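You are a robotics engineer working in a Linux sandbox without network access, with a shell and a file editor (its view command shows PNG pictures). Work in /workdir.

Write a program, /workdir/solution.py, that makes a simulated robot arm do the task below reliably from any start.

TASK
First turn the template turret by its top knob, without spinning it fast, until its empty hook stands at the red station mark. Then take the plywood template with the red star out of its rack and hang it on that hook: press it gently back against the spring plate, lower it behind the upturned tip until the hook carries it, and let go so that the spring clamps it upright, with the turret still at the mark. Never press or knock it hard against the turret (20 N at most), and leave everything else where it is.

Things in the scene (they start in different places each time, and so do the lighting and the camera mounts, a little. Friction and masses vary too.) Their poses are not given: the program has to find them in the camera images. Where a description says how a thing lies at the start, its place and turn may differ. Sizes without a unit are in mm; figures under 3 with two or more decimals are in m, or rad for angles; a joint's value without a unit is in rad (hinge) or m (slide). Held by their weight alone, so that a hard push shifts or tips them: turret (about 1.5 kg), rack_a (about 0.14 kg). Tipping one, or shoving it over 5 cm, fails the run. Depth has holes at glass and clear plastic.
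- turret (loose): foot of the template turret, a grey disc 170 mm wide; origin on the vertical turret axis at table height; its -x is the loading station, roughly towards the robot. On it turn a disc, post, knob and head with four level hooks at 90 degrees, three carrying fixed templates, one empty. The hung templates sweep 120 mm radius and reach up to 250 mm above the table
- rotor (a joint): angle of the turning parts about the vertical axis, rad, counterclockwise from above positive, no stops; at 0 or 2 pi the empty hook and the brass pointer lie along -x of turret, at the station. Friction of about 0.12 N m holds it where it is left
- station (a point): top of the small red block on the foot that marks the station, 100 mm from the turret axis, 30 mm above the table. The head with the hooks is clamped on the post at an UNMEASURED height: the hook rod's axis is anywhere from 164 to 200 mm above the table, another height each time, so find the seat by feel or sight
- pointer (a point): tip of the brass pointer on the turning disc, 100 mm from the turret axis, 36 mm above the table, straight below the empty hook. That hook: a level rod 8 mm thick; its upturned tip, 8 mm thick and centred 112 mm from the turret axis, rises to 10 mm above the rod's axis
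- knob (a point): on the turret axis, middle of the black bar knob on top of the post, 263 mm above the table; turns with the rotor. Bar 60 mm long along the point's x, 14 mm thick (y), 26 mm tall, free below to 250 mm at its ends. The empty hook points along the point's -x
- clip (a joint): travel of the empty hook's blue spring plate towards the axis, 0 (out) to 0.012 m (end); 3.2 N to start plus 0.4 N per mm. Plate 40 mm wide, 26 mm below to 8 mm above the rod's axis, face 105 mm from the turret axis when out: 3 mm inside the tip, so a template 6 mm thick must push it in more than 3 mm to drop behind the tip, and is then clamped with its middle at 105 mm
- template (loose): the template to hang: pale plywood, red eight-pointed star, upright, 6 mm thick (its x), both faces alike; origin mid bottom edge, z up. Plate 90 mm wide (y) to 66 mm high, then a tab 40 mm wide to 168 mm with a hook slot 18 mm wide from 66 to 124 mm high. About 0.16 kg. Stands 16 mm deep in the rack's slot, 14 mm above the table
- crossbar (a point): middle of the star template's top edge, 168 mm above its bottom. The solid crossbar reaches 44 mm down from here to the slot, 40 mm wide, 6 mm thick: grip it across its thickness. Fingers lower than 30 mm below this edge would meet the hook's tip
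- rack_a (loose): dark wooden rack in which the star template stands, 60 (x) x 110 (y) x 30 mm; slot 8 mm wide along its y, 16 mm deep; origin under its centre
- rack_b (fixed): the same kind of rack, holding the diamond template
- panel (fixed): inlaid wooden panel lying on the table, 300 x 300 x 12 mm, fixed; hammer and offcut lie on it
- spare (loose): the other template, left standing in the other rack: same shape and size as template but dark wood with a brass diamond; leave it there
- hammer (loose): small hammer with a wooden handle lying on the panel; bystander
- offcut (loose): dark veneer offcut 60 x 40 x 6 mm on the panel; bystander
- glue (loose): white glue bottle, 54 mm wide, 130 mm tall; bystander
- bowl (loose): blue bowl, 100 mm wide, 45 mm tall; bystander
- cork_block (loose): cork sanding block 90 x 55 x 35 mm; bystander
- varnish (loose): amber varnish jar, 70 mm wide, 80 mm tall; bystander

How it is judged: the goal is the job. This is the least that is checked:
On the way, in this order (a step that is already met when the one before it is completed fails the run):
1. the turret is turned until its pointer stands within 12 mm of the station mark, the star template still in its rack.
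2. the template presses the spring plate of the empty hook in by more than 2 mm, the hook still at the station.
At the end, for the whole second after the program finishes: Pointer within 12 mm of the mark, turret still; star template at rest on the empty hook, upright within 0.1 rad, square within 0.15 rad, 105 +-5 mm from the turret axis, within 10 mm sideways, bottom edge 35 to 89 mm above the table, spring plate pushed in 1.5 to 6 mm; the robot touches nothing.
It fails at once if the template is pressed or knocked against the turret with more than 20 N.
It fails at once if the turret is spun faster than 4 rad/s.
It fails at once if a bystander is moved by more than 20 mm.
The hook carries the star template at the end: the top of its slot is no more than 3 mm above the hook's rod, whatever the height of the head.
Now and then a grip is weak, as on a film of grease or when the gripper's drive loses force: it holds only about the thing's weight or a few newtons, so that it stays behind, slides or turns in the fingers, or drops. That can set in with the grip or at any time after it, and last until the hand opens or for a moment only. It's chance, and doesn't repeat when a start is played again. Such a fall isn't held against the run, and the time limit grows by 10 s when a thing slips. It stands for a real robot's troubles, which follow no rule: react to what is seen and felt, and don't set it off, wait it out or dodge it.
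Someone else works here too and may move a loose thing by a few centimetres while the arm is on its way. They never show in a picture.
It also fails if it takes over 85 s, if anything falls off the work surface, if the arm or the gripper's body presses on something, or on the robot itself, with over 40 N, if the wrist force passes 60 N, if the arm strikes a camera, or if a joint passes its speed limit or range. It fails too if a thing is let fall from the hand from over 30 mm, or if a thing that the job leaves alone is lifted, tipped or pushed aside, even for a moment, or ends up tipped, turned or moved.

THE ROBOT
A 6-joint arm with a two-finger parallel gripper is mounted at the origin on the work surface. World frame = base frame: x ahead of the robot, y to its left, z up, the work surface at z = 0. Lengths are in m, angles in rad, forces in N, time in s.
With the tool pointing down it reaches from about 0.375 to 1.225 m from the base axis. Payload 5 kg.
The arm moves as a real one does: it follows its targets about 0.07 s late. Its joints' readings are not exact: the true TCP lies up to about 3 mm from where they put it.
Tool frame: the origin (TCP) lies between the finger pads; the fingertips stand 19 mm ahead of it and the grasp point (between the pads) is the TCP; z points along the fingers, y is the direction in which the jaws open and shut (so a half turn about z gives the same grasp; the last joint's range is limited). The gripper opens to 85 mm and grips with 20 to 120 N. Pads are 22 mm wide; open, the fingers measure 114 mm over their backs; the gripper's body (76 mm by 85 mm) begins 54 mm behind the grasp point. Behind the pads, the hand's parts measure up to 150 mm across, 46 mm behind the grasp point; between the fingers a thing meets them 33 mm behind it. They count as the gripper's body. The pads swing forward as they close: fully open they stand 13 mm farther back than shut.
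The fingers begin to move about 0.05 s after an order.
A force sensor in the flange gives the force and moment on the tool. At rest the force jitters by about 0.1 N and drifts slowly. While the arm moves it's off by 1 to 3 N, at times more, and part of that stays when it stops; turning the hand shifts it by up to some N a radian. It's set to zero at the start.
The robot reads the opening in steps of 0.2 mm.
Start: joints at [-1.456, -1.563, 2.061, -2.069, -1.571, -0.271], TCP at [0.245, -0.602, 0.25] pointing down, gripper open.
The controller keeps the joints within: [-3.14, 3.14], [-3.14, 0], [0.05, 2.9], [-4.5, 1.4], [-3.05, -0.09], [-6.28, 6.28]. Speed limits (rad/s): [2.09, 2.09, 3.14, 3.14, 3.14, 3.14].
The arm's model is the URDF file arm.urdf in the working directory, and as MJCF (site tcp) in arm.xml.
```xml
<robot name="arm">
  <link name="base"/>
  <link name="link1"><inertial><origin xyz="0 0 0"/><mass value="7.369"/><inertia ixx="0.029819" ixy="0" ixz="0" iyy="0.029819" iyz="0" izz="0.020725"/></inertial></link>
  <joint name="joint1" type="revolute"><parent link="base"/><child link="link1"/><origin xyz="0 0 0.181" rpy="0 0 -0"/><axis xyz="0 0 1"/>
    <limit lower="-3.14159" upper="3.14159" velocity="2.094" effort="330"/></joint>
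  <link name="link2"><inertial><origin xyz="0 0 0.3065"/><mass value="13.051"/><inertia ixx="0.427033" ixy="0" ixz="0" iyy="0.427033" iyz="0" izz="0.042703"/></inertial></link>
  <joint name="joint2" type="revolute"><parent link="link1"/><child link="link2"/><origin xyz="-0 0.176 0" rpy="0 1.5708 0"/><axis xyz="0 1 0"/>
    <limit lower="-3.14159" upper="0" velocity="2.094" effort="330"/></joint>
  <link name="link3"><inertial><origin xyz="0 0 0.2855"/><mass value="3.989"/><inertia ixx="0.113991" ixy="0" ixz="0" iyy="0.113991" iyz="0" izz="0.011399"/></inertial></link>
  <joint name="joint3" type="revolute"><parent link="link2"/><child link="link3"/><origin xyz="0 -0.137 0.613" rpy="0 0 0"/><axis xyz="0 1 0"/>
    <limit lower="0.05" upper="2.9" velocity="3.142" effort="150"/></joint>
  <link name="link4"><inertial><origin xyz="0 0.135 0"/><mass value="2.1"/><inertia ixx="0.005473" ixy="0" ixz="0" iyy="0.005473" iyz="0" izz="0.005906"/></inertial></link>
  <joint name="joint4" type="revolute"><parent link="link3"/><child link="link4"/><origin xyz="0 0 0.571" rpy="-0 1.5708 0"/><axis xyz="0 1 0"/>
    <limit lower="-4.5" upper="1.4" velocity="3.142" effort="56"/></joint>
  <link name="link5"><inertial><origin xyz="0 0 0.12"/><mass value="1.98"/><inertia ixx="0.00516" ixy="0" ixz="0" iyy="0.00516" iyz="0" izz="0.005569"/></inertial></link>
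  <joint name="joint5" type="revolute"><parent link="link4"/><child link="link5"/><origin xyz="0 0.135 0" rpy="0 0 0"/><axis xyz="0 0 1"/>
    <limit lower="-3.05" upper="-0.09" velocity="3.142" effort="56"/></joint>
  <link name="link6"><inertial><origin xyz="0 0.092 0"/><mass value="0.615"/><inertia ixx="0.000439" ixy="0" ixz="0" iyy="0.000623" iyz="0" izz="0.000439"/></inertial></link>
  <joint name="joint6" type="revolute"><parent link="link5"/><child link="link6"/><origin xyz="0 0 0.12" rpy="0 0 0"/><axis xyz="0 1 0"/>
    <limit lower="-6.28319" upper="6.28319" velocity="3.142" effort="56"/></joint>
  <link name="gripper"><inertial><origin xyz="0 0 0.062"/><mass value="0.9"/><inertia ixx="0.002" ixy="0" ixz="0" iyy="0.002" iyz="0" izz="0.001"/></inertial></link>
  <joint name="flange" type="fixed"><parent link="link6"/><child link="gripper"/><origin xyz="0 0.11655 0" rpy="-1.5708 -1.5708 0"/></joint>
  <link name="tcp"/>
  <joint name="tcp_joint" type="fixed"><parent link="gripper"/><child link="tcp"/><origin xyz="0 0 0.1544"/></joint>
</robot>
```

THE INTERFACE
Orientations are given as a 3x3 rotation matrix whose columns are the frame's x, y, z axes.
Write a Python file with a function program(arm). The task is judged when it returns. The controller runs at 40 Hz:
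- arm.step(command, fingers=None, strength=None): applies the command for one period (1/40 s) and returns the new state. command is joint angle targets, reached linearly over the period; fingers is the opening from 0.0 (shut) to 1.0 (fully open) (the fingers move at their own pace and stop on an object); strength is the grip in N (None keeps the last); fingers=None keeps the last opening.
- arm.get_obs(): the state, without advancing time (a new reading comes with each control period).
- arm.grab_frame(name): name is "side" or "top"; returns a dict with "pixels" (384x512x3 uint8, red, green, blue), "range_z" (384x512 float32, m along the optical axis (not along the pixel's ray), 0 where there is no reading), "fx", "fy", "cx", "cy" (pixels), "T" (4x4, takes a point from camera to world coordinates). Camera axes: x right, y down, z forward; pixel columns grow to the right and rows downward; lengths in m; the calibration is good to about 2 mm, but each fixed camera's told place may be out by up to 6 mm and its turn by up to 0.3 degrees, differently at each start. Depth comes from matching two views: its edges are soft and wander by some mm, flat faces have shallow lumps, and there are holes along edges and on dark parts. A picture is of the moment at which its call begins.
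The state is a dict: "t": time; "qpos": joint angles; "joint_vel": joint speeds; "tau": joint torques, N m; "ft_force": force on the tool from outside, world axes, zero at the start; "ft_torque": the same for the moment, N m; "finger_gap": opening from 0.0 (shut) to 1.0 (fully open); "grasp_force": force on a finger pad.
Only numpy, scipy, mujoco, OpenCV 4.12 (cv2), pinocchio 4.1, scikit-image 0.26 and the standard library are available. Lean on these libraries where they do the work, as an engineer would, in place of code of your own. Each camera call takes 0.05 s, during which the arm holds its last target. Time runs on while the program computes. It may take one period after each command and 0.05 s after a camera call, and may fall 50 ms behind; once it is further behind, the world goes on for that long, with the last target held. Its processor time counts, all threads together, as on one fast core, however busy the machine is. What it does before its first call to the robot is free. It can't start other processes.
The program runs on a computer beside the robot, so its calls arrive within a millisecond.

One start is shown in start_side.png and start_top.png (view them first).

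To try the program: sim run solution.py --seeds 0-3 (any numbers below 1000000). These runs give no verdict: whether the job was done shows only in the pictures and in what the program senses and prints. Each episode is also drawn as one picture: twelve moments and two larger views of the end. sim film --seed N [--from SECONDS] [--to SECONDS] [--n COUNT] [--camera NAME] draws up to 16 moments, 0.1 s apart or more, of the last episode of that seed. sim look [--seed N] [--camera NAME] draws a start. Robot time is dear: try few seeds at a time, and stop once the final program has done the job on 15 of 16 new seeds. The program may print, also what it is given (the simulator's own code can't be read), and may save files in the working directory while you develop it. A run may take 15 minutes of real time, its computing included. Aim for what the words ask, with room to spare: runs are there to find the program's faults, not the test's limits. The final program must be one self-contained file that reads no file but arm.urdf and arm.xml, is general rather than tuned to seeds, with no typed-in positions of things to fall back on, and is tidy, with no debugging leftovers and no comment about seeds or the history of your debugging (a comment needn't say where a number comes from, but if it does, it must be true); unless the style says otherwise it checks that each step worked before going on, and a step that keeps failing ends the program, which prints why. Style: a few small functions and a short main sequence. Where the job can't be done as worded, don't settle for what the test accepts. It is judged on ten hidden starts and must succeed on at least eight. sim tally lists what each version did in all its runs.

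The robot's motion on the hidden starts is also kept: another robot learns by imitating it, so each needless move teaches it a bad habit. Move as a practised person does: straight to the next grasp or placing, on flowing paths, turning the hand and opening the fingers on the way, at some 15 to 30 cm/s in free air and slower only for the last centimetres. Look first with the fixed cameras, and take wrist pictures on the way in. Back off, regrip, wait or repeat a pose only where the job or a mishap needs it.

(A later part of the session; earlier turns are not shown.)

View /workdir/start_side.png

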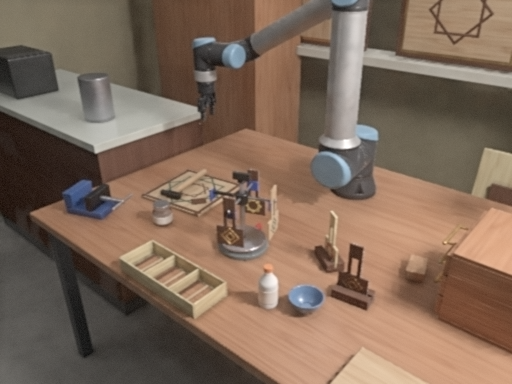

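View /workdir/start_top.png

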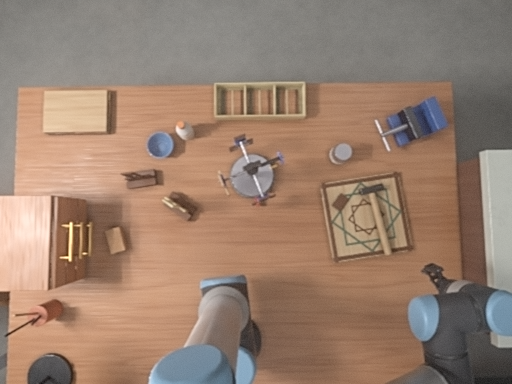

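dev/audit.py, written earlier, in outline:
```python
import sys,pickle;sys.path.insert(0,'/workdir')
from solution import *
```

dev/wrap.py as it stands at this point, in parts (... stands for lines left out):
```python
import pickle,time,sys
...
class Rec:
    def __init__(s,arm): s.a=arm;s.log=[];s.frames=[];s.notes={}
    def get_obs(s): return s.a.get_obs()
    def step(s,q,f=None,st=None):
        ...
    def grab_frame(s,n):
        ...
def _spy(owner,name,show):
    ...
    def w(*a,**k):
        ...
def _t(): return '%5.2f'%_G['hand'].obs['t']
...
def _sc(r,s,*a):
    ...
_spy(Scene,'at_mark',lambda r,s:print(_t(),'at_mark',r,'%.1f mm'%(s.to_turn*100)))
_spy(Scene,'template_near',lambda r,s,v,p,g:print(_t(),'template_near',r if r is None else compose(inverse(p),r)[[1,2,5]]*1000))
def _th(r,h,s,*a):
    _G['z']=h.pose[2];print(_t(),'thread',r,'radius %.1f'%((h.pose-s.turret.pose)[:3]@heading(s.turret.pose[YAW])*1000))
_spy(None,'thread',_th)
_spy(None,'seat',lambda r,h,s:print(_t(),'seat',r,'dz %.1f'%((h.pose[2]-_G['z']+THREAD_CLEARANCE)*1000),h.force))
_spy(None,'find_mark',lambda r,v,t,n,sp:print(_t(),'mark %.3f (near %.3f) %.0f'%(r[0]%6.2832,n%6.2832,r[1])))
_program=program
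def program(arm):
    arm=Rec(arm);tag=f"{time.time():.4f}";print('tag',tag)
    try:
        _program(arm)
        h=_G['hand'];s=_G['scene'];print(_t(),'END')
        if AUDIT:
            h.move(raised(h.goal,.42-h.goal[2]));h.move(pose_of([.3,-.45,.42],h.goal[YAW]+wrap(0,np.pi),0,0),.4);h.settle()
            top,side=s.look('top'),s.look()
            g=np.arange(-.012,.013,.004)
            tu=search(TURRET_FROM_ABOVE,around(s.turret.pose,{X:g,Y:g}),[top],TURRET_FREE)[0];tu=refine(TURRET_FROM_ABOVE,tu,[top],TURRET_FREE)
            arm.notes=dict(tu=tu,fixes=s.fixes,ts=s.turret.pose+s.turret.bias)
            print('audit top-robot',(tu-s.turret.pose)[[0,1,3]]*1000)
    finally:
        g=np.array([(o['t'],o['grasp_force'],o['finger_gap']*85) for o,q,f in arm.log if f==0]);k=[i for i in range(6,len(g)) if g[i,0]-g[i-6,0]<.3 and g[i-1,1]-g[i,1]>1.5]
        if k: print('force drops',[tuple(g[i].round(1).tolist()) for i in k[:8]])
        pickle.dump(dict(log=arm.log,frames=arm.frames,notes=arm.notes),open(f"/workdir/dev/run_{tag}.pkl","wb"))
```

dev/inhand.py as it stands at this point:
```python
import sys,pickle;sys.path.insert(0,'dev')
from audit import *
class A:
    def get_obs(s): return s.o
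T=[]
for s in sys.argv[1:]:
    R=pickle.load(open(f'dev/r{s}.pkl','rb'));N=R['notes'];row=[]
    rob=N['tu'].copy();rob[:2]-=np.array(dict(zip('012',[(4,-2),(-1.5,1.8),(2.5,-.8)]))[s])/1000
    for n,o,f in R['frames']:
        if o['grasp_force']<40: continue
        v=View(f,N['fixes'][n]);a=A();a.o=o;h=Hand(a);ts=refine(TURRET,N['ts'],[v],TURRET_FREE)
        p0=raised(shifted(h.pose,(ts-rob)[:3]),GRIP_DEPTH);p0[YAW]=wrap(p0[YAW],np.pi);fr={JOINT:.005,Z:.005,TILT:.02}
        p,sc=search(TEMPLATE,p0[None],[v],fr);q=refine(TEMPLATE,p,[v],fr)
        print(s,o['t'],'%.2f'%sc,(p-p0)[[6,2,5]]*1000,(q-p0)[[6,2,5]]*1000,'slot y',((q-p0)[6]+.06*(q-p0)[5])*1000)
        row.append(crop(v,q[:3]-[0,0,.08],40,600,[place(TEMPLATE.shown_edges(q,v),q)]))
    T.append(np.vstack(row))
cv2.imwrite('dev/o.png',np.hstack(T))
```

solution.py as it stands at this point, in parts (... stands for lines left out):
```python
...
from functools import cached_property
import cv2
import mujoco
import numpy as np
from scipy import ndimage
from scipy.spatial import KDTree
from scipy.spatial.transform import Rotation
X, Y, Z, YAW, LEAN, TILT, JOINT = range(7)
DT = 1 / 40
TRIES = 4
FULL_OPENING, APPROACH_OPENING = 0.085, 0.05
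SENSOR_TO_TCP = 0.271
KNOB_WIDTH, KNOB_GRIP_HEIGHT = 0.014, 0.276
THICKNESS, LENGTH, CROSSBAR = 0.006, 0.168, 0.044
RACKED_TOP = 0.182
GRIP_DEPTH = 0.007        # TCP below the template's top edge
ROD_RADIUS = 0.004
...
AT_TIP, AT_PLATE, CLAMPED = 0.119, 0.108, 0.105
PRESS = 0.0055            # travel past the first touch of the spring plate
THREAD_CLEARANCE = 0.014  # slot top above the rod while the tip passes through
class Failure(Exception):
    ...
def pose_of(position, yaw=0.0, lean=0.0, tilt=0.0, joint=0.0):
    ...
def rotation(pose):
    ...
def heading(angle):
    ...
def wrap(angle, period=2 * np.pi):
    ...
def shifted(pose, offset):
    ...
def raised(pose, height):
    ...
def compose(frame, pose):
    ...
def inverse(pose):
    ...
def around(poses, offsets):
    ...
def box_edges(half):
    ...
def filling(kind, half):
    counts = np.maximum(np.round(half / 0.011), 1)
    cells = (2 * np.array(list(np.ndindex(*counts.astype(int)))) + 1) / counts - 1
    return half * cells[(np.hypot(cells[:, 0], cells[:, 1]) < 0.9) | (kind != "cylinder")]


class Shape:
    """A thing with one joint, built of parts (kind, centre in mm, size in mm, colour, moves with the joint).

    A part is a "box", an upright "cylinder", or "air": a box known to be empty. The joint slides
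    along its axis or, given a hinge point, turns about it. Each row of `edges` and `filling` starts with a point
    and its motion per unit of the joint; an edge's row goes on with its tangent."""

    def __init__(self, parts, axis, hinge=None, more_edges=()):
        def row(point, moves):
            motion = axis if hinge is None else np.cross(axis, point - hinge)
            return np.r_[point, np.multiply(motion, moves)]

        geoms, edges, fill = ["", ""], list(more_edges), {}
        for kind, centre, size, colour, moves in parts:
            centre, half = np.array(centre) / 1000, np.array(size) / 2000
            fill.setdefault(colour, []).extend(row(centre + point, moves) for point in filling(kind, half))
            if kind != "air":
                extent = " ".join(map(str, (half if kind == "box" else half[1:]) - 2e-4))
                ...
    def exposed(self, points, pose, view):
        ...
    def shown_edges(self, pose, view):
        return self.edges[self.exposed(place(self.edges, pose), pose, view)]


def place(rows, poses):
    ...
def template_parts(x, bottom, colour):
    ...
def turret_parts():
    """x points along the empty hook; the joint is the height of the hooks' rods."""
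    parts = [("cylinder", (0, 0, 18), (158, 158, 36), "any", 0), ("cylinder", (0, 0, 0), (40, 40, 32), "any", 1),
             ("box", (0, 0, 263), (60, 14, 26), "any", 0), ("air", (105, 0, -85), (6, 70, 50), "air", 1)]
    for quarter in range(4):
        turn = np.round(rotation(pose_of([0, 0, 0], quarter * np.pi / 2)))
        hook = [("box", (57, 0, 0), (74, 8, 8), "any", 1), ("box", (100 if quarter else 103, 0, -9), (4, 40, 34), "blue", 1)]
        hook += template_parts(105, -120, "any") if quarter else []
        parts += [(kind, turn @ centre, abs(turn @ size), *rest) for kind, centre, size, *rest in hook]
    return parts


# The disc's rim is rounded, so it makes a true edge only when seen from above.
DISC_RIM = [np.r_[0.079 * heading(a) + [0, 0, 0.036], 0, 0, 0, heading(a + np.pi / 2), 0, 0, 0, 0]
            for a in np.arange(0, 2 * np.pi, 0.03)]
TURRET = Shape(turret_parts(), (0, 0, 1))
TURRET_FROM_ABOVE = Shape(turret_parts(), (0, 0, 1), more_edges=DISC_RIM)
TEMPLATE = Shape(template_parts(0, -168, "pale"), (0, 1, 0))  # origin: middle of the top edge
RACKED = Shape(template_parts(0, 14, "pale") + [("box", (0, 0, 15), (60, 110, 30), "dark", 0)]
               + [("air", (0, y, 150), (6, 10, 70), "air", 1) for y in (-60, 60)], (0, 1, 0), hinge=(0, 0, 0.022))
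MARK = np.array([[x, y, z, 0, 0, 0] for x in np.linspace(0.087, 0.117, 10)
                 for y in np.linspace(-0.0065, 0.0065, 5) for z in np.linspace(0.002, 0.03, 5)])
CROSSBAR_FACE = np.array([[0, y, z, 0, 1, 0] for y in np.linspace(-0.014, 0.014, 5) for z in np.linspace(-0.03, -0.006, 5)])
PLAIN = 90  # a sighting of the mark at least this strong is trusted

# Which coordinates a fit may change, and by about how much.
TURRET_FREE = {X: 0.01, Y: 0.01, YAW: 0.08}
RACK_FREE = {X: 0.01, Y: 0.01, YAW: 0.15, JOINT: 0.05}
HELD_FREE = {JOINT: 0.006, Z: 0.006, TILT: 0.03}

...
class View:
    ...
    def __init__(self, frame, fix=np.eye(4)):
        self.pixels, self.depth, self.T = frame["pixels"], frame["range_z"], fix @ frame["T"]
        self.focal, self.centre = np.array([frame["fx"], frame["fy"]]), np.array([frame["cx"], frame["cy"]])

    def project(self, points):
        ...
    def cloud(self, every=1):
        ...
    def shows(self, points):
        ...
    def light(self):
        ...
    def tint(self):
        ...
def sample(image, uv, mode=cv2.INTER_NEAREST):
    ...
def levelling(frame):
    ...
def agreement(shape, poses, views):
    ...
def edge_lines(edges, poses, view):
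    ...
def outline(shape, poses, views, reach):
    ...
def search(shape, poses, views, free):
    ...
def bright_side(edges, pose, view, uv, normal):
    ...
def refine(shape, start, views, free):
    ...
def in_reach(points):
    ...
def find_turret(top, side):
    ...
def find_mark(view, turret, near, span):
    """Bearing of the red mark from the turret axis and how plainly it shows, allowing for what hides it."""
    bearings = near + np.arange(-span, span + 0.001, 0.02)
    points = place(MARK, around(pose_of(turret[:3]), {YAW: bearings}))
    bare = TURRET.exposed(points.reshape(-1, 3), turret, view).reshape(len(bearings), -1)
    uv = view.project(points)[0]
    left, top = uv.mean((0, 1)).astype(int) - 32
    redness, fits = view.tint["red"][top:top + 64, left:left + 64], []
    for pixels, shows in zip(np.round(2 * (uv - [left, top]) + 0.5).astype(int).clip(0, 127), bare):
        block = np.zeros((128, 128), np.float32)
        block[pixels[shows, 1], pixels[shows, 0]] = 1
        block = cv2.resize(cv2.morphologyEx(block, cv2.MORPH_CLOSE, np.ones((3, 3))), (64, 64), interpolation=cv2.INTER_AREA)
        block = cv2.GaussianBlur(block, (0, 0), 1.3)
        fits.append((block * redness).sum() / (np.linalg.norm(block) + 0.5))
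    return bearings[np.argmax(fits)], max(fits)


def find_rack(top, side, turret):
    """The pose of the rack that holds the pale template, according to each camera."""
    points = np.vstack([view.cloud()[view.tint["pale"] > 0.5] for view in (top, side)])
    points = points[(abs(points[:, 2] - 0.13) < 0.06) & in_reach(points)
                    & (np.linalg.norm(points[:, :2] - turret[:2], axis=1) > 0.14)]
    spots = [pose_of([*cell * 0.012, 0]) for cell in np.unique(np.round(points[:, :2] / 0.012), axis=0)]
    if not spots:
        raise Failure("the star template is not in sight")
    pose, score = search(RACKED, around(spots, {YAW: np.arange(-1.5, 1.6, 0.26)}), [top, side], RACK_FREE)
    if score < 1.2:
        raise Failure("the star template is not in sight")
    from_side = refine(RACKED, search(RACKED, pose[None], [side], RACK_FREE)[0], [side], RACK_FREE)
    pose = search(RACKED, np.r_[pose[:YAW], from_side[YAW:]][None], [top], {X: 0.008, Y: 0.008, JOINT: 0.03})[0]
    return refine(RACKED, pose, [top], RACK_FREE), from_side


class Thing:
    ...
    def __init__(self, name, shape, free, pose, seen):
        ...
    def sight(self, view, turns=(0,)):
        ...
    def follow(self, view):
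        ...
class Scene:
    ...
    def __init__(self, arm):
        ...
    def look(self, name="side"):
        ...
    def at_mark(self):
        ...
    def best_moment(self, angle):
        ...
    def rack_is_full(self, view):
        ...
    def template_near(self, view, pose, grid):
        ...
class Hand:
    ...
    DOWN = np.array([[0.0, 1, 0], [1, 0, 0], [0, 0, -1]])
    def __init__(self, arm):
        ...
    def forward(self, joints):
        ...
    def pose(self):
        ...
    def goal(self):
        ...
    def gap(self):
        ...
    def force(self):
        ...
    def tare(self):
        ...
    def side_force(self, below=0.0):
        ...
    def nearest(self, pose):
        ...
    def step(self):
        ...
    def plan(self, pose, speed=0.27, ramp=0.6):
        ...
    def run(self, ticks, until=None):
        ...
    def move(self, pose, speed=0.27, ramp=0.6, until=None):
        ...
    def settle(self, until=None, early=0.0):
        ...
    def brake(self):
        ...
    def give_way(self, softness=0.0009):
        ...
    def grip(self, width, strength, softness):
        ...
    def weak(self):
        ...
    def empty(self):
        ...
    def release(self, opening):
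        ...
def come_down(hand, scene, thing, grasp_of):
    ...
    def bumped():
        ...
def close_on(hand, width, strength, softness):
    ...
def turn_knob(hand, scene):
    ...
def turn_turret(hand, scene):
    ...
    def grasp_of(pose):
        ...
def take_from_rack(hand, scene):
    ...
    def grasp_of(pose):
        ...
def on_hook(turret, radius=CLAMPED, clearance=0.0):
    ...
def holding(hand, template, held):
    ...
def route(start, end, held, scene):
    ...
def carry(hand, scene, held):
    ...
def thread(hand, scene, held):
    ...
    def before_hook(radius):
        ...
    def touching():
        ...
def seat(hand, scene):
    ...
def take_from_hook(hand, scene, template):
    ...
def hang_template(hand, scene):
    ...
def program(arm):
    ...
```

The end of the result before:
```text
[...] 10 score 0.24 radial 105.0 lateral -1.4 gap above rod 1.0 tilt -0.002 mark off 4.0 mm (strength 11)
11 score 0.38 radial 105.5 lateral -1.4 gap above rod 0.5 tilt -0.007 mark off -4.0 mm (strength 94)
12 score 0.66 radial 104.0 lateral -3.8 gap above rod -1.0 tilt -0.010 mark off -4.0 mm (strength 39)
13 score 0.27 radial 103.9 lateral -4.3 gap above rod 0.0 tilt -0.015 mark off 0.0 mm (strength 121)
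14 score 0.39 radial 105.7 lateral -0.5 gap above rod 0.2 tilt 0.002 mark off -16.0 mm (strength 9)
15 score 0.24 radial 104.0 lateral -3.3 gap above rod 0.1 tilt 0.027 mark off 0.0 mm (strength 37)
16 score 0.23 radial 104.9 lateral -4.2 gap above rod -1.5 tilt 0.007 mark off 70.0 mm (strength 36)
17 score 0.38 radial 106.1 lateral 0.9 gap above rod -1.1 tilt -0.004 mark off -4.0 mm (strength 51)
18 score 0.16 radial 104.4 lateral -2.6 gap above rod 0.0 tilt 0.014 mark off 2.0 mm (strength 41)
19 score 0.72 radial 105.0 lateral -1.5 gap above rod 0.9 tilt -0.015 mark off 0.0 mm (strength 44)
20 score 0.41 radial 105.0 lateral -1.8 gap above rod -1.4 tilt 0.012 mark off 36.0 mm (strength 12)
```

```bash
cd /workdir; python - <<'E'
w=open('dev/wrap.py').read()
w=w.replace("_program=program","""_H=[]
_spy(Scene,'template_near',lambda r,s,v,p,g:_H.append(dict(t=_G['hand'].obs['t'],prior=p,found=r,grid=g,tu=s.turret.pose.copy(),bias=s.turret.bias.copy())))
_program=program""").replace("notes=arm.notes)","notes=arm.notes,H=_H)")
open('dev/wrap.py','w').write(w)
E
cat > dev/lat.py <<'E'
import sys,pickle;sys.path.insert(0,'dev')
from audit import *
T=[]
for s in sys.argv[1:]:
    R=pickle.load(open(f'dev/r{s}.pkl','rb'));N=R['notes'];top=View(R['frames'][-2][2],N['fixes']['top']);tu=N['tu']
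    out=heading(tu[YAW]);lat=heading(tu[YAW]+np.pi/2);g=np.arange(-.05,.05,.00025);row=[]
    for z,r in((tu[JOINT]+.046,np.arange(.09,.12,.00025)),(tu[JOINT],np.arange(.05,.08,.00025))):
        P=tu[:3]+[0,0,z]+r[:,None,None]*out+g[None,:,None]*lat
        im=sample(top.pixels,top.project(P)[0],cv2.INTER_CUBIC)[...,::-1].copy();row.append(im)
        for y in ((-.02,.02) if z>tu[JOINT]+.01 else (0,)): cv2.line(im,(int(200+y*4000),0),(int(200+y*4000),119),(0,255,0))
    cv2.putText(row[0],s,(5,25),0,.8,(0,0,0),2);T.append(np.vstack(row))
T+=[T[0]*0]*(-len(T)%4)
cv2.imwrite('dev/o.png',np.vstack([np.hstack(T[i:i+4]) for i in range(0,len(T),4)]))
E
python dev/lat.py $(seq 1 20)
```

View /workdir/dev/o.png

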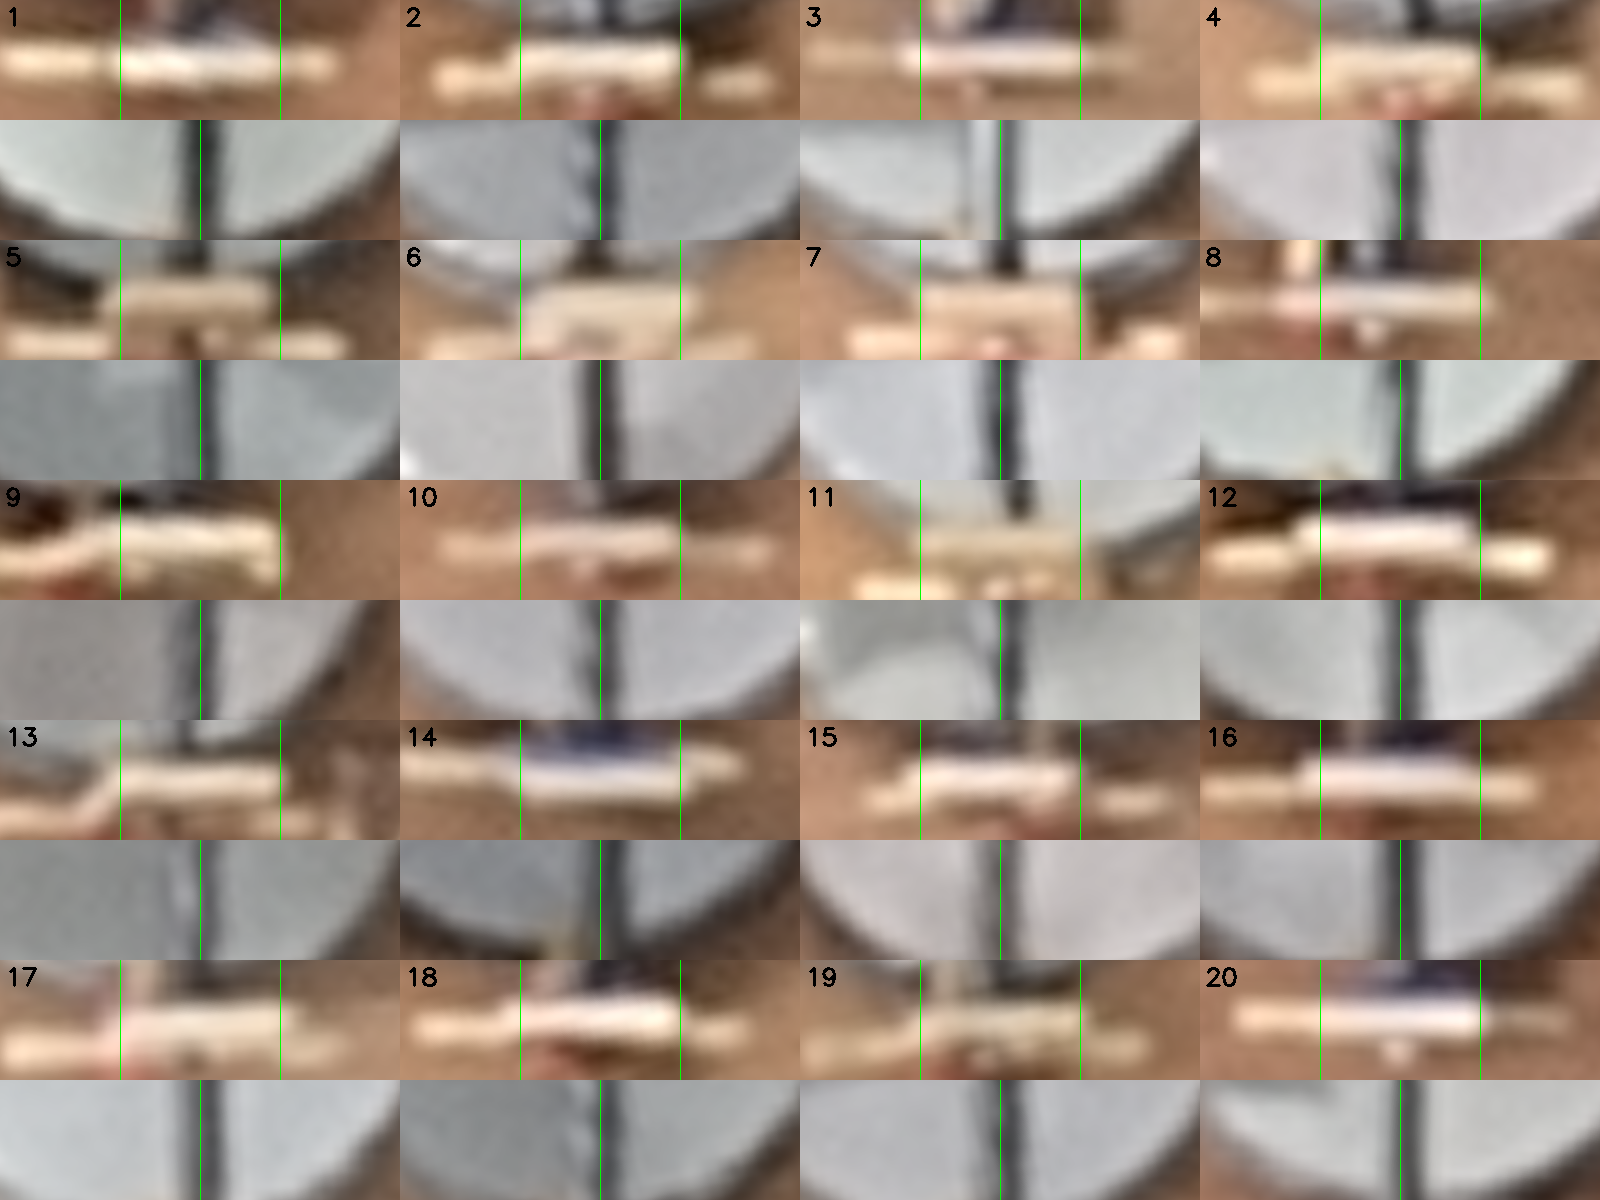

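```bash
cd /workdir; python - <<'E'
s=open('solution.py').read()
def rep(a,b):
    global s
    assert a in s,a
    s=s.replace(a,b)
rep('''        return self.edges[self.exposed(place(self.edges, pose), pose, view)]
''','''        points = place(self.edges, pose)
        shown = [shape.exposed(points, at, view) for shape, at in [(self, pose), *view.screens]]
        return self.edges[np.all(shown, axis=0)]
''')
rep('''frame["cy"]])
''','''frame["cy"]])
        self.screens = []  # (shape, pose) of things known to stand in front
''')
rep('''A part is a "box", an upright "cylinder", or "air": a box known to be empty.''','''A part is a "box", an upright "cylinder", an "ellipsoid", or "air": a box known to be empty.''')
rep('''(half if kind == "box" else half[1:])''','''(half[1:] if kind == "cylinder" else half)''')
rep('''("air", (105, 0, -85), (6, 70, 50), "air", 1)]''','''("ellipsoid", (82, 0, 34), (40, 12, 8), "any", 0),
             ("cylinder", (112, 0, 3), (9, 9, 14), "any", 1), ("air", (105, 0, -85), (6, 70, 50), "air", 1)]''')
open('solution.py','w').write(s)
E
cat > dev/tilt.py <<'E'
import sys,pickle;sys.path.insert(0,'dev')
from audit import *
class T:pass
UP={JOINT:.006,Z:.006}
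for s in range(1,21):
    R=pickle.load(open(f'dev/r{s}.pkl','rb'));N=R['notes'];F=R['frames'];line=''
    ih=[i for i,(n,o,f) in enumerate(F) if n=='side' and o['grasp_force']>40 and o['t']>10.5][0]
    for i,rad,cl in((ih,.152,.014),(ih+1,.105,0)):
        v=View(F[i][2],N['fixes']['side']);t=T();g=np.arange(-.04,.041,.01)
        t.pose=refine(TURRET,search(TURRET,around(N['ts'],{X:g,Y:g}),[v],TURRET_FREE)[0],[v],TURRET_FREE);v.screens=[(TURRET,t.pose)]
        for tilt in (0,.1):
            p0=on_hook(t,rad,cl);p0[TILT]=tilt
            a=refine(TEMPLATE,search(TEMPLATE,around(p0,{Z:[0,-.008,.008],JOINT:[0,-.008,.008]}),[v],UP)[0],[v],UP)
            b=refine(TEMPLATE,search(TEMPLATE,around(a,{TILT:[0,-.08,.08,-.16,.16],JOINT:[0,-.005,.005]}),[v],HELD_FREE)[0],[v],HELD_FREE)
            o=outline(TEMPLATE,np.array([a,b]),[v],.8)
            line+=' | y%5.1f z%5.1f t%5.0f o %.2f %+.3f'%(a[JOINT]*1e3,(a-p0)[Z]*1e3,b[TILT]*1e3,o[0],o[1]-o[0])
    n,o,f=[x for x in F[2:] if x[0]=='top'][0];v=View(f,N['fixes'][n]);p=refine(TURRET_FROM_ABOVE,search(TURRET_FROM_ABOVE,around(N['tu'],{X:g,Y:g}),[v],TURRET_FREE)[0],[v],TURRET_FREE)
    m,st=find_mark(v,p,p[YAW],.7)
    print('%2d'%s,line,'mark %.0f %.0f'%((m-p[YAW])*100,st))
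E
python dev/tilt.py
```

```text
 1  | y  2.8 z -0.5 t  -17 o 0.49 -0.016 | y -1.9 z -1.0 t   30 o 0.41 +0.048 | y -1.3 z -0.4 t  -38 o 0.55 -0.004 | y -6.6 z -0.1 t  -26 o 0.47 +0.116 mark -10 12
 2  | y-10.2 z  5.9 t   -4 o 0.43 +0.003 | y-17.9 z  7.9 t   -5 o 0.43 +0.061 | y -0.9 z -0.2 t  -23 o 0.50 +0.015 | y -8.0 z  0.6 t   -6 o 0.54 -0.011 mark 4 69
 3  | y -1.3 z -1.9 t  -19 o 0.32 +0.024 | y -9.6 z -0.1 t    7 o 0.35 -0.036 | y -0.7 z  1.1 t  173 o 0.48 -0.071 | y -3.5 z  0.8 t  238 o 0.38 +0.081 mark -10 127
 4  | y -8.8 z  1.0 t   19 o 0.42 -0.009 | y-17.5 z  3.7 t  -10 o 0.48 +0.049 | y -0.8 z  0.6 t   15 o 0.50 +0.015 | y -8.6 z  1.3 t   17 o 0.48 +0.044 mark -2 66
 5  | y -2.1 z  5.1 t   -4 o 0.40 -0.004 | y -8.6 z  6.9 t   19 o 0.41 +0.002 | y -1.8 z -1.6 t  -32 o 0.37 +0.045 | y -8.8 z  0.4 t   -9 o 0.38 +0.084 mark -4 180
 6  | y -4.9 z  2.9 t  -12 o 0.55 -0.016 | y-12.0 z  5.1 t    6 o 0.56 +0.040 | y -0.6 z  2.5 t   -7 o 0.49 -0.005 | y -3.4 z  2.8 t  -24 o 0.49 +0.036 mark 2 117
 7  | y-12.9 z  1.8 t   -0 o 0.49 +0.002 | y-21.0 z  3.6 t    2 o 0.41 +0.013 | y -1.7 z -0.1 t  -11 o 0.50 -0.016 | y -6.2 z -0.1 t  331 o 0.48 -0.050 mark -4 130
 8  | y  4.5 z  3.0 t  -25 o 0.47 -0.001 | y -2.1 z  4.1 t    9 o 0.52 -0.080 | y -0.3 z  0.9 t  115 o 0.51 -0.052 | y -2.2 z  0.6 t  231 o 0.48 -0.085 mark 2 72
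 9  | y  4.9 z  1.7 t    0 o 0.43 -0.002 | y  0.5 z  4.1 t   62 o 0.44 -0.050 | y -7.0 z -1.7 t  105 o 0.39 +0.027 | y -7.7 z -2.1 t  -30 o 0.43 +0.000 mark -4 136
10  | y -2.1 z  6.4 t   -8 o 0.48 -0.001 | y -9.7 z  8.0 t   27 o 0.44 +0.050 | y -1.5 z  0.9 t  -29 o 0.50 -0.033 | y -9.9 z  2.0 t  -11 o 0.44 +0.064 mark 4 9
11  | y -5.2 z -1.0 t  -16 o 0.51 -0.020 | y-12.9 z  1.2 t    5 o 0.44 +0.069 | y -1.8 z  0.8 t  -39 o 0.46 -0.003 | y -8.2 z  1.9 t  -14 o 0.49 +0.020 mark -2 129
12  | y -1.3 z  2.5 t  -28 o 0.51 +0.024 | y -8.4 z  4.0 t   12 o 0.45 +0.023 | y -2.9 z -2.7 t   -0 o 0.48 -0.006 | y-11.1 z -0.7 t    4 o 0.49 +0.061 mark -6 53
13  | y -1.7 z  1.5 t   -6 o 0.39 +0.006 | y -6.8 z  2.9 t   18 o 0.34 +0.019 | y -2.1 z  0.1 t -130 o 0.34 -0.012 | y -7.6 z  0.9 t   10 o 0.43 +0.021 mark -2 184
14  | y -0.6 z -3.0 t   -5 o 0.49 -0.001 | y -7.3 z -1.7 t   13 o 0.37 +0.011 | y -3.3 z -0.1 t  132 o 0.42 +0.002 | y -3.5 z -0.2 t  147 o 0.48 +0.035 mark -8 100
15  | y  0.5 z  0.5 t  -10 o 0.48 +0.009 | y -4.7 z  2.3 t   -7 o 0.45 +0.010 | y -0.4 z -1.6 t  -25 o 0.49 -0.014 | y -6.5 z -0.1 t   42 o 0.36 -0.023 mark 0 72
16  | y  2.1 z  4.5 t  -48 o 0.44 +0.039 | y -3.8 z  5.8 t  -15 o 0.46 +0.025 | y -2.1 z -2.0 t  262 o 0.36 +0.103 | y -4.5 z -0.7 t  274 o 0.45 +0.098 mark -4 45
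17  | y  2.1 z  5.4 t  -28 o 0.42 -0.004 | y -5.3 z  7.5 t  -16 o 0.46 -0.037 | y  0.1 z -0.2 t  210 o 0.53 +0.008 | y -5.1 z -0.2 t  285 o 0.53 -0.054 mark -2 127
18  | y -2.4 z  0.7 t  -23 o 0.40 -0.014 | y -9.6 z  1.6 t   -3 o 0.43 -0.004 | y -0.6 z -0.8 t  -20 o 0.45 -0.013 | y -7.9 z  0.6 t    5 o 0.47 +0.021 mark -4 78
19  | y -3.2 z  2.8 t  -20 o 0.49 -0.014 | y-11.7 z  4.0 t   21 o 0.43 +0.069 | y -1.1 z  1.4 t  -19 o 0.47 -0.001 | y -7.1 z  2.1 t  -18 o 0.48 +0.026 mark -2 49
20  | y -2.5 z  3.3 t   17 o 0.44 +0.005 | y-10.5 z  5.7 t    4 o 0.39 -0.002 | y -1.4 z -1.6 t  122 o 0.39 +0.035 | y -2.6 z -1.6 t  190 o 0.38 +0.009 mark 34 10
```

```bash
cd /workdir; cat > dev/mk2.py <<'E'
import sys,pickle;sys.path.insert(0,'dev')
from audit import *
T=[]
for s in sys.argv[1:]:
    R=pickle.load(open(f'dev/r{s}.pkl','rb'));N=R['notes'];F=R['frames'];g=np.arange(-.04,.041,.01)
    top,side=[View(f,N['fixes'][n]) for n,o,f in F[:2]];pt,ps=find_turret(top,side);m0,_=find_mark(top,pt,3.14,.7)
    n,o,f=[x for x in F[2:] if x[0]=='top'][0];v=View(f,N['fixes'][n]);p=refine(TURRET_FROM_ABOVE,search(TURRET_FROM_ABOVE,around(N['tu'],{X:g,Y:g}),[v],TURRET_FREE)[0],[v],TURRET_FREE)
    print(s,(p-pt)[:2]*1000,m0,p[YAW]%6.2832);row=[]
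    for vv,pp in((top,pt),(v,p)):
        P=pp[:3]+[0,0,.03]+np.arange(.06,.135,.00025)[:,None,None]*heading(m0)+np.arange(-.035,.035,.00025)[None,:,None]*heading(m0+np.pi/2)
        im=sample(vv.pixels,vv.project(P)[0],cv2.INTER_CUBIC)[...,::-1].copy()
        for y in(-32,32): cv2.line(im,(140+y,0),(140+y,300),(0,255,0))
        row.append(im)
    T.append(np.vstack(row))
cv2.imwrite('dev/o.png',np.hstack(T))
E
python dev/mk2.py 14 9 18 12 7 17 1
```

View /workdir/dev/o.png

```text
14 [-0.1 -0.4] 3.3400000000000007 3.3507007428586246
9 [-0.6 -1.4] 3.320000000000001 3.329174980150422
18 [-0.1 -0.5] 2.960000000000001 2.949397733108203
12 [-0.2 -0. ] 3.000000000000001 3.0174862230596258
7 [ 0.8 -0. ] 3.0200000000000005 3.045114799750309
17 [ 0.7 -1.1] 3.1000000000000005 3.119305091567501
1 [1.8 0.7] 3.380000000000001 3.3910948074146177
```

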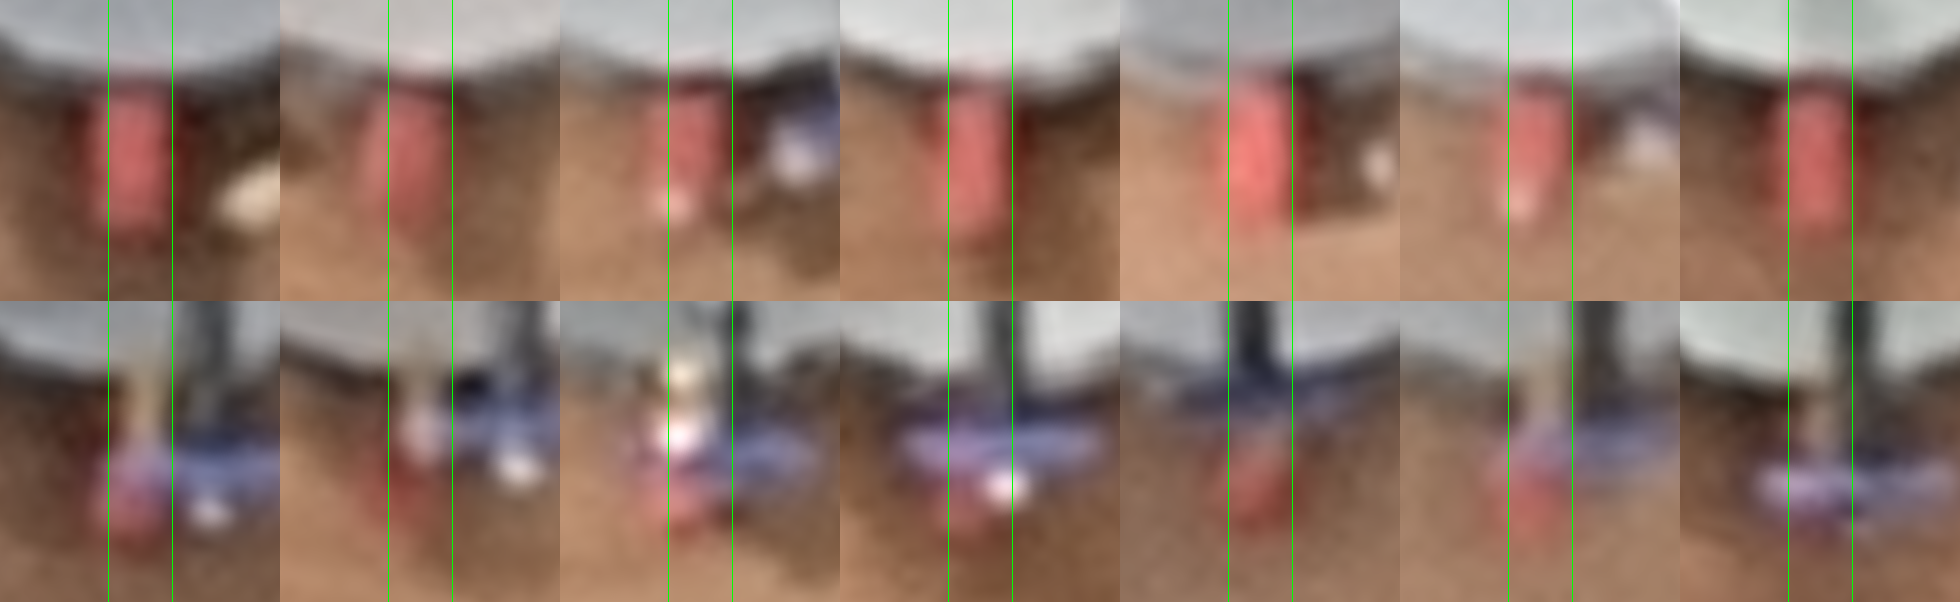

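```bash
cd /workdir; python - <<'E'
s=open('solution.py').read()
def rep(a,b):
    global s
    assert a in s,a
    s=s.replace(a,b)
rep("for y in np.linspace(-0.0065, 0.0065, 5) for z in np.linspace(0.002, 0.03, 5)])","for y in np.linspace(-0.006, 0.006, 5) for z in (0.018, 0.024, 0.03)])")
rep("np.linspace(0.087, 0.117, 10)","np.linspace(0.086, 0.115, 10)")
rep("    return bearings[np.argmax(fits)], max(fits)","    return np.average(bearings, weights=np.maximum(fits - 0.85 * max(fits), 0) + 1e-9), max(fits)")
open('solution.py','w').write(s)
E
cat > dev/mk3.py <<'E'
import sys,pickle;sys.path.insert(0,'dev')
from audit import *
for s in range(1,21):
    R=pickle.load(open(f'dev/r{s}.pkl','rb'));N=R['notes'];F=R['frames'];g=np.arange(-.04,.041,.01)
    top,side=[View(f,N['fixes'][n]) for n,o,f in F[:2]];pt,ps=find_turret(top,side);m0,s0=find_mark(top,pt,3.14,.7);m1,s1=find_mark(side,ps,m0,.4)
    n,o,f=[x for x in F[2:] if x[0]=='top'][0];v=View(f,N['fixes'][n]);p=refine(TURRET_FROM_ABOVE,search(TURRET_FROM_ABOVE,around(N['tu'],{X:g,Y:g}),[v],TURRET_FREE)[0],[v],TURRET_FREE)
    m2,s2=find_mark(v,p,p[YAW],.7)
    print(s,'top %.3f (%.0f) side %+.0f (%.0f) at rack %+.0f (%.0f) hook %+.0f'%(m0,s0,(m1-m0)*100,s1,wrap(m2-m0)*100,s2,wrap(p[YAW]-m0)*100))
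E
python dev/mk3.py
python - <<'E'
import sys;sys.path.insert(0,'dev')
from audit import *
import pickle
R=pickle.load(open('dev/r17.pkl','rb'));N=R['notes'];F=R['frames'];top,side=[View(f,N['fixes'][n]) for n,o,f in F[:2]];pt,ps=find_turret(top,side);a,b=find_rack(top,side,pt);print(a*1000,b*1000)
cv2.imwrite('dev/o.png',np.hstack([crop(v,p[:3]+[0,0,.09],r,500,[place(RACKED.shown_edges(p,v),p)]) for v,p,r in((top,a,28),(side,b,40))]))
E
```

View /workdir/dev/o.png

```text
1 top 3.376 (257) side -3 (64) at rack -16 (11) hook +2
2 top 2.940 (99) side -34 (12) at rack +5 (61) hook +1
3 top 3.257 (23) side -1 (0) at rack -10 (124) hook +1
4 top 2.935 (128) side +4 (7) at rack +2 (61) hook +3
5 top 3.068 (154) side -12 (196) at rack -3 (176) hook +1
6 top 3.081 (171) side -9 (292) at rack +0 (110) hook -2
7 top 3.024 (330) side -9 (384) at rack -1 (126) hook +2
8 top 3.279 (59) side -3 (164) at rack -2 (65) hook -2
9 top 3.303 (223) side -4 (122) at rack -3 (129) hook +3
10 top 3.036 (19) side -38 (4) at rack +2 (9) hook -5
11 top 2.948 (93) side +0 (0) at rack -0 (124) hook +2
12 top 3.000 (241) side -5 (279) at rack -5 (49) hook +2
13 top 3.044 (96) side -14 (143) at rack -3 (169) hook +1
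14 top 3.333 (280) side -5 (207) at rack -8 (92) hook +2
15 top 2.946 (14) side +8 (11) at rack +1 (67) hook +0
16 top 3.082 (235) side -4 (181) at rack -5 (43) hook -1
17 top 3.095 (208) side +8 (11) at rack -1 (112) hook +2
18 top 2.953 (191) side -13 (339) at rack -5 (68) hook -0
19 top 2.945 (178) side -11 (161) at rack -1 (47) hook +1
20 top 3.177 (138) side -3 (35) at rack +34 (9) hook -0
[ 524.9  315.     0.  -120.4    0.     0.   -69.3] [ 523.2  315.6    0.  -254.8    0.     0.    -9.4]
```

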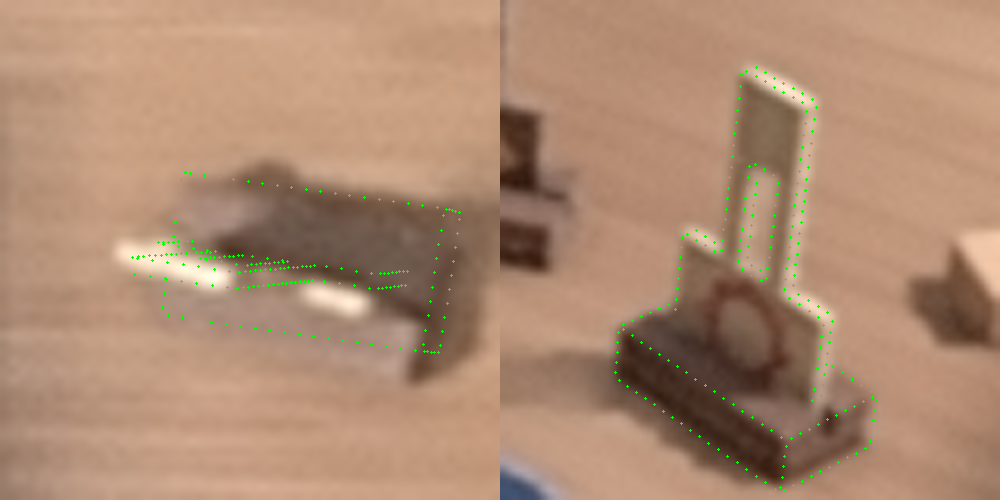

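```bash
cd /workdir; python - <<'E'
s=open('solution.py').read()
def rep(a,b):
    global s
    assert a in s,a
    s=s.replace(a,b)
rep("for z in (0.018, 0.024, 0.03)])","for z in np.linspace(0.002, 0.03, 5)])")
rep("    points = place(MARK, around(","    from_above = view.T[2, 2] < -0.9\n    points = place(MARK[4::5] if from_above else MARK, around(")
rep('''    pose = search(RACKED, np.r_[pose[:YAW], from_side[YAW:]][None], [top], {X: 0.008, Y: 0.008, JOINT: 0.03})[0]
    return refine(RACKED, pose, [top], RACK_FREE), from_side''','''    grid = np.arange(-0.016, 0.017, 0.002)
    poses = around(from_side, {X: grid, Y: grid})
    uv = top.project(place(UPPER_RIMS, poses))[0]
    pose = poses[sample(top.light, uv, cv2.INTER_LINEAR)[..., 0].mean(1).argmax()]
    return refine(RACKED, pose, [top], {X: 0.004, Y: 0.004, YAW: 0.02, JOINT: 0.01}), from_side''')
rep("PLAIN = 90","""UPPER_RIMS = np.array([[0, y, z, z - 0.022, 0, 0] for y in np.arange(-0.0425, 0.043, 0.005)  # bright from above
                       for z in [RACKED_TOP if abs(y) < 0.02 else 0.08]])
PLAIN = 90""")
open('solution.py','w').write(s)
E
python dev/mk3.py | awk '{print $1,$3,$4,$6,$7,$10,$11}' | column -c 160
python - <<'E'
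import sys;sys.path.insert(0,'dev')
from audit import *
import pickle
T=[]
for s in range(1,21):
    R=pickle.load(open(f'dev/r{s}.pkl','rb'));N=R['notes'];F=R['frames'];top,side=[View(f,N['fixes'][n]) for n,o,f in F[:2]];pt,ps=find_turret(top,side);a,b=find_rack(top,side,pt)
    d=(b-a-ps+pt)[:3];print(s,(b-a)[[0,1,3,6]]*1000,'du %.1f dv %.1f'%(d@side.T[:3,0]*1000,d@np.cross([0,0,1],side.T[:3,0])*1000))
    T.append(crop(top,a[:3]+[0,0,.09],24,380,[place(RACKED.shown_edges(a,top),a)]))
cv2.imwrite('dev/o.png',np.vstack([np.hstack(T[i:i+5]) for i in range(0,20,5)]))
E
```

View /workdir/dev/o.png

```text
1 [  7.3   0.4 -18.7  16.1] du -0.7 dv -0.4
2 [ 1.9  3.5  1.3 -6.5] du 4.8 dv 4.8
3 [-1.5  4.9 -6.4 -1.2] du 1.1 dv -6.3
4 [ 6.9 -0.1  7.9 -3.9] du 5.1 dv -1.9
5 [-4.7 -7.7 19.1 -5.2] du 2.3 dv 8.6
6 [ 2.6  7.4  6.3 14.1] du 2.8 dv -7.9
7 [ 7.   6.6  1.1 -1.1] du 8.0 dv -1.7
8 [ 3.2 -0.8 -5.3 -3.1] du -3.1 dv 4.1
9 [ -6.9 -10.4  -1.3   0.6] du 3.3 dv 9.4
10 [ 0.5  6.   5.5 -7.6] du 0.5 dv 7.8
11 [10.6 -3.6 -4.  -9.7] du 0.8 dv -6.9
12 [  8.5   3.9 -13.1 -16.7] du 2.9 dv 3.5
13 [-0.6 -1.7  8.5 -2.9] du 3.3 dv 1.6
14 [ 5.7 -9.9  6.3 13.1] du -2.3 dv -2.3
15 [ -2.4   6.  -12.2  -6.8] du 0.6 dv -1.2
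16 [ 6.7 -5.1  5.4 -6.2] du 2.6 dv 9.7
17 [  5.7  -2.5 -12.2  -0.4] du -0.3 dv 6.2
18 [  2.1   7.9 -13.6  -1.7] du 1.0 dv -2.2
19 [ 4.7 -8.1 -4.9 -4.8] du -2.4 dv -0.4
20 [8.1 1.5 6.4 4.9] du 2.7 dv 8.3
bash: column: command not found
```

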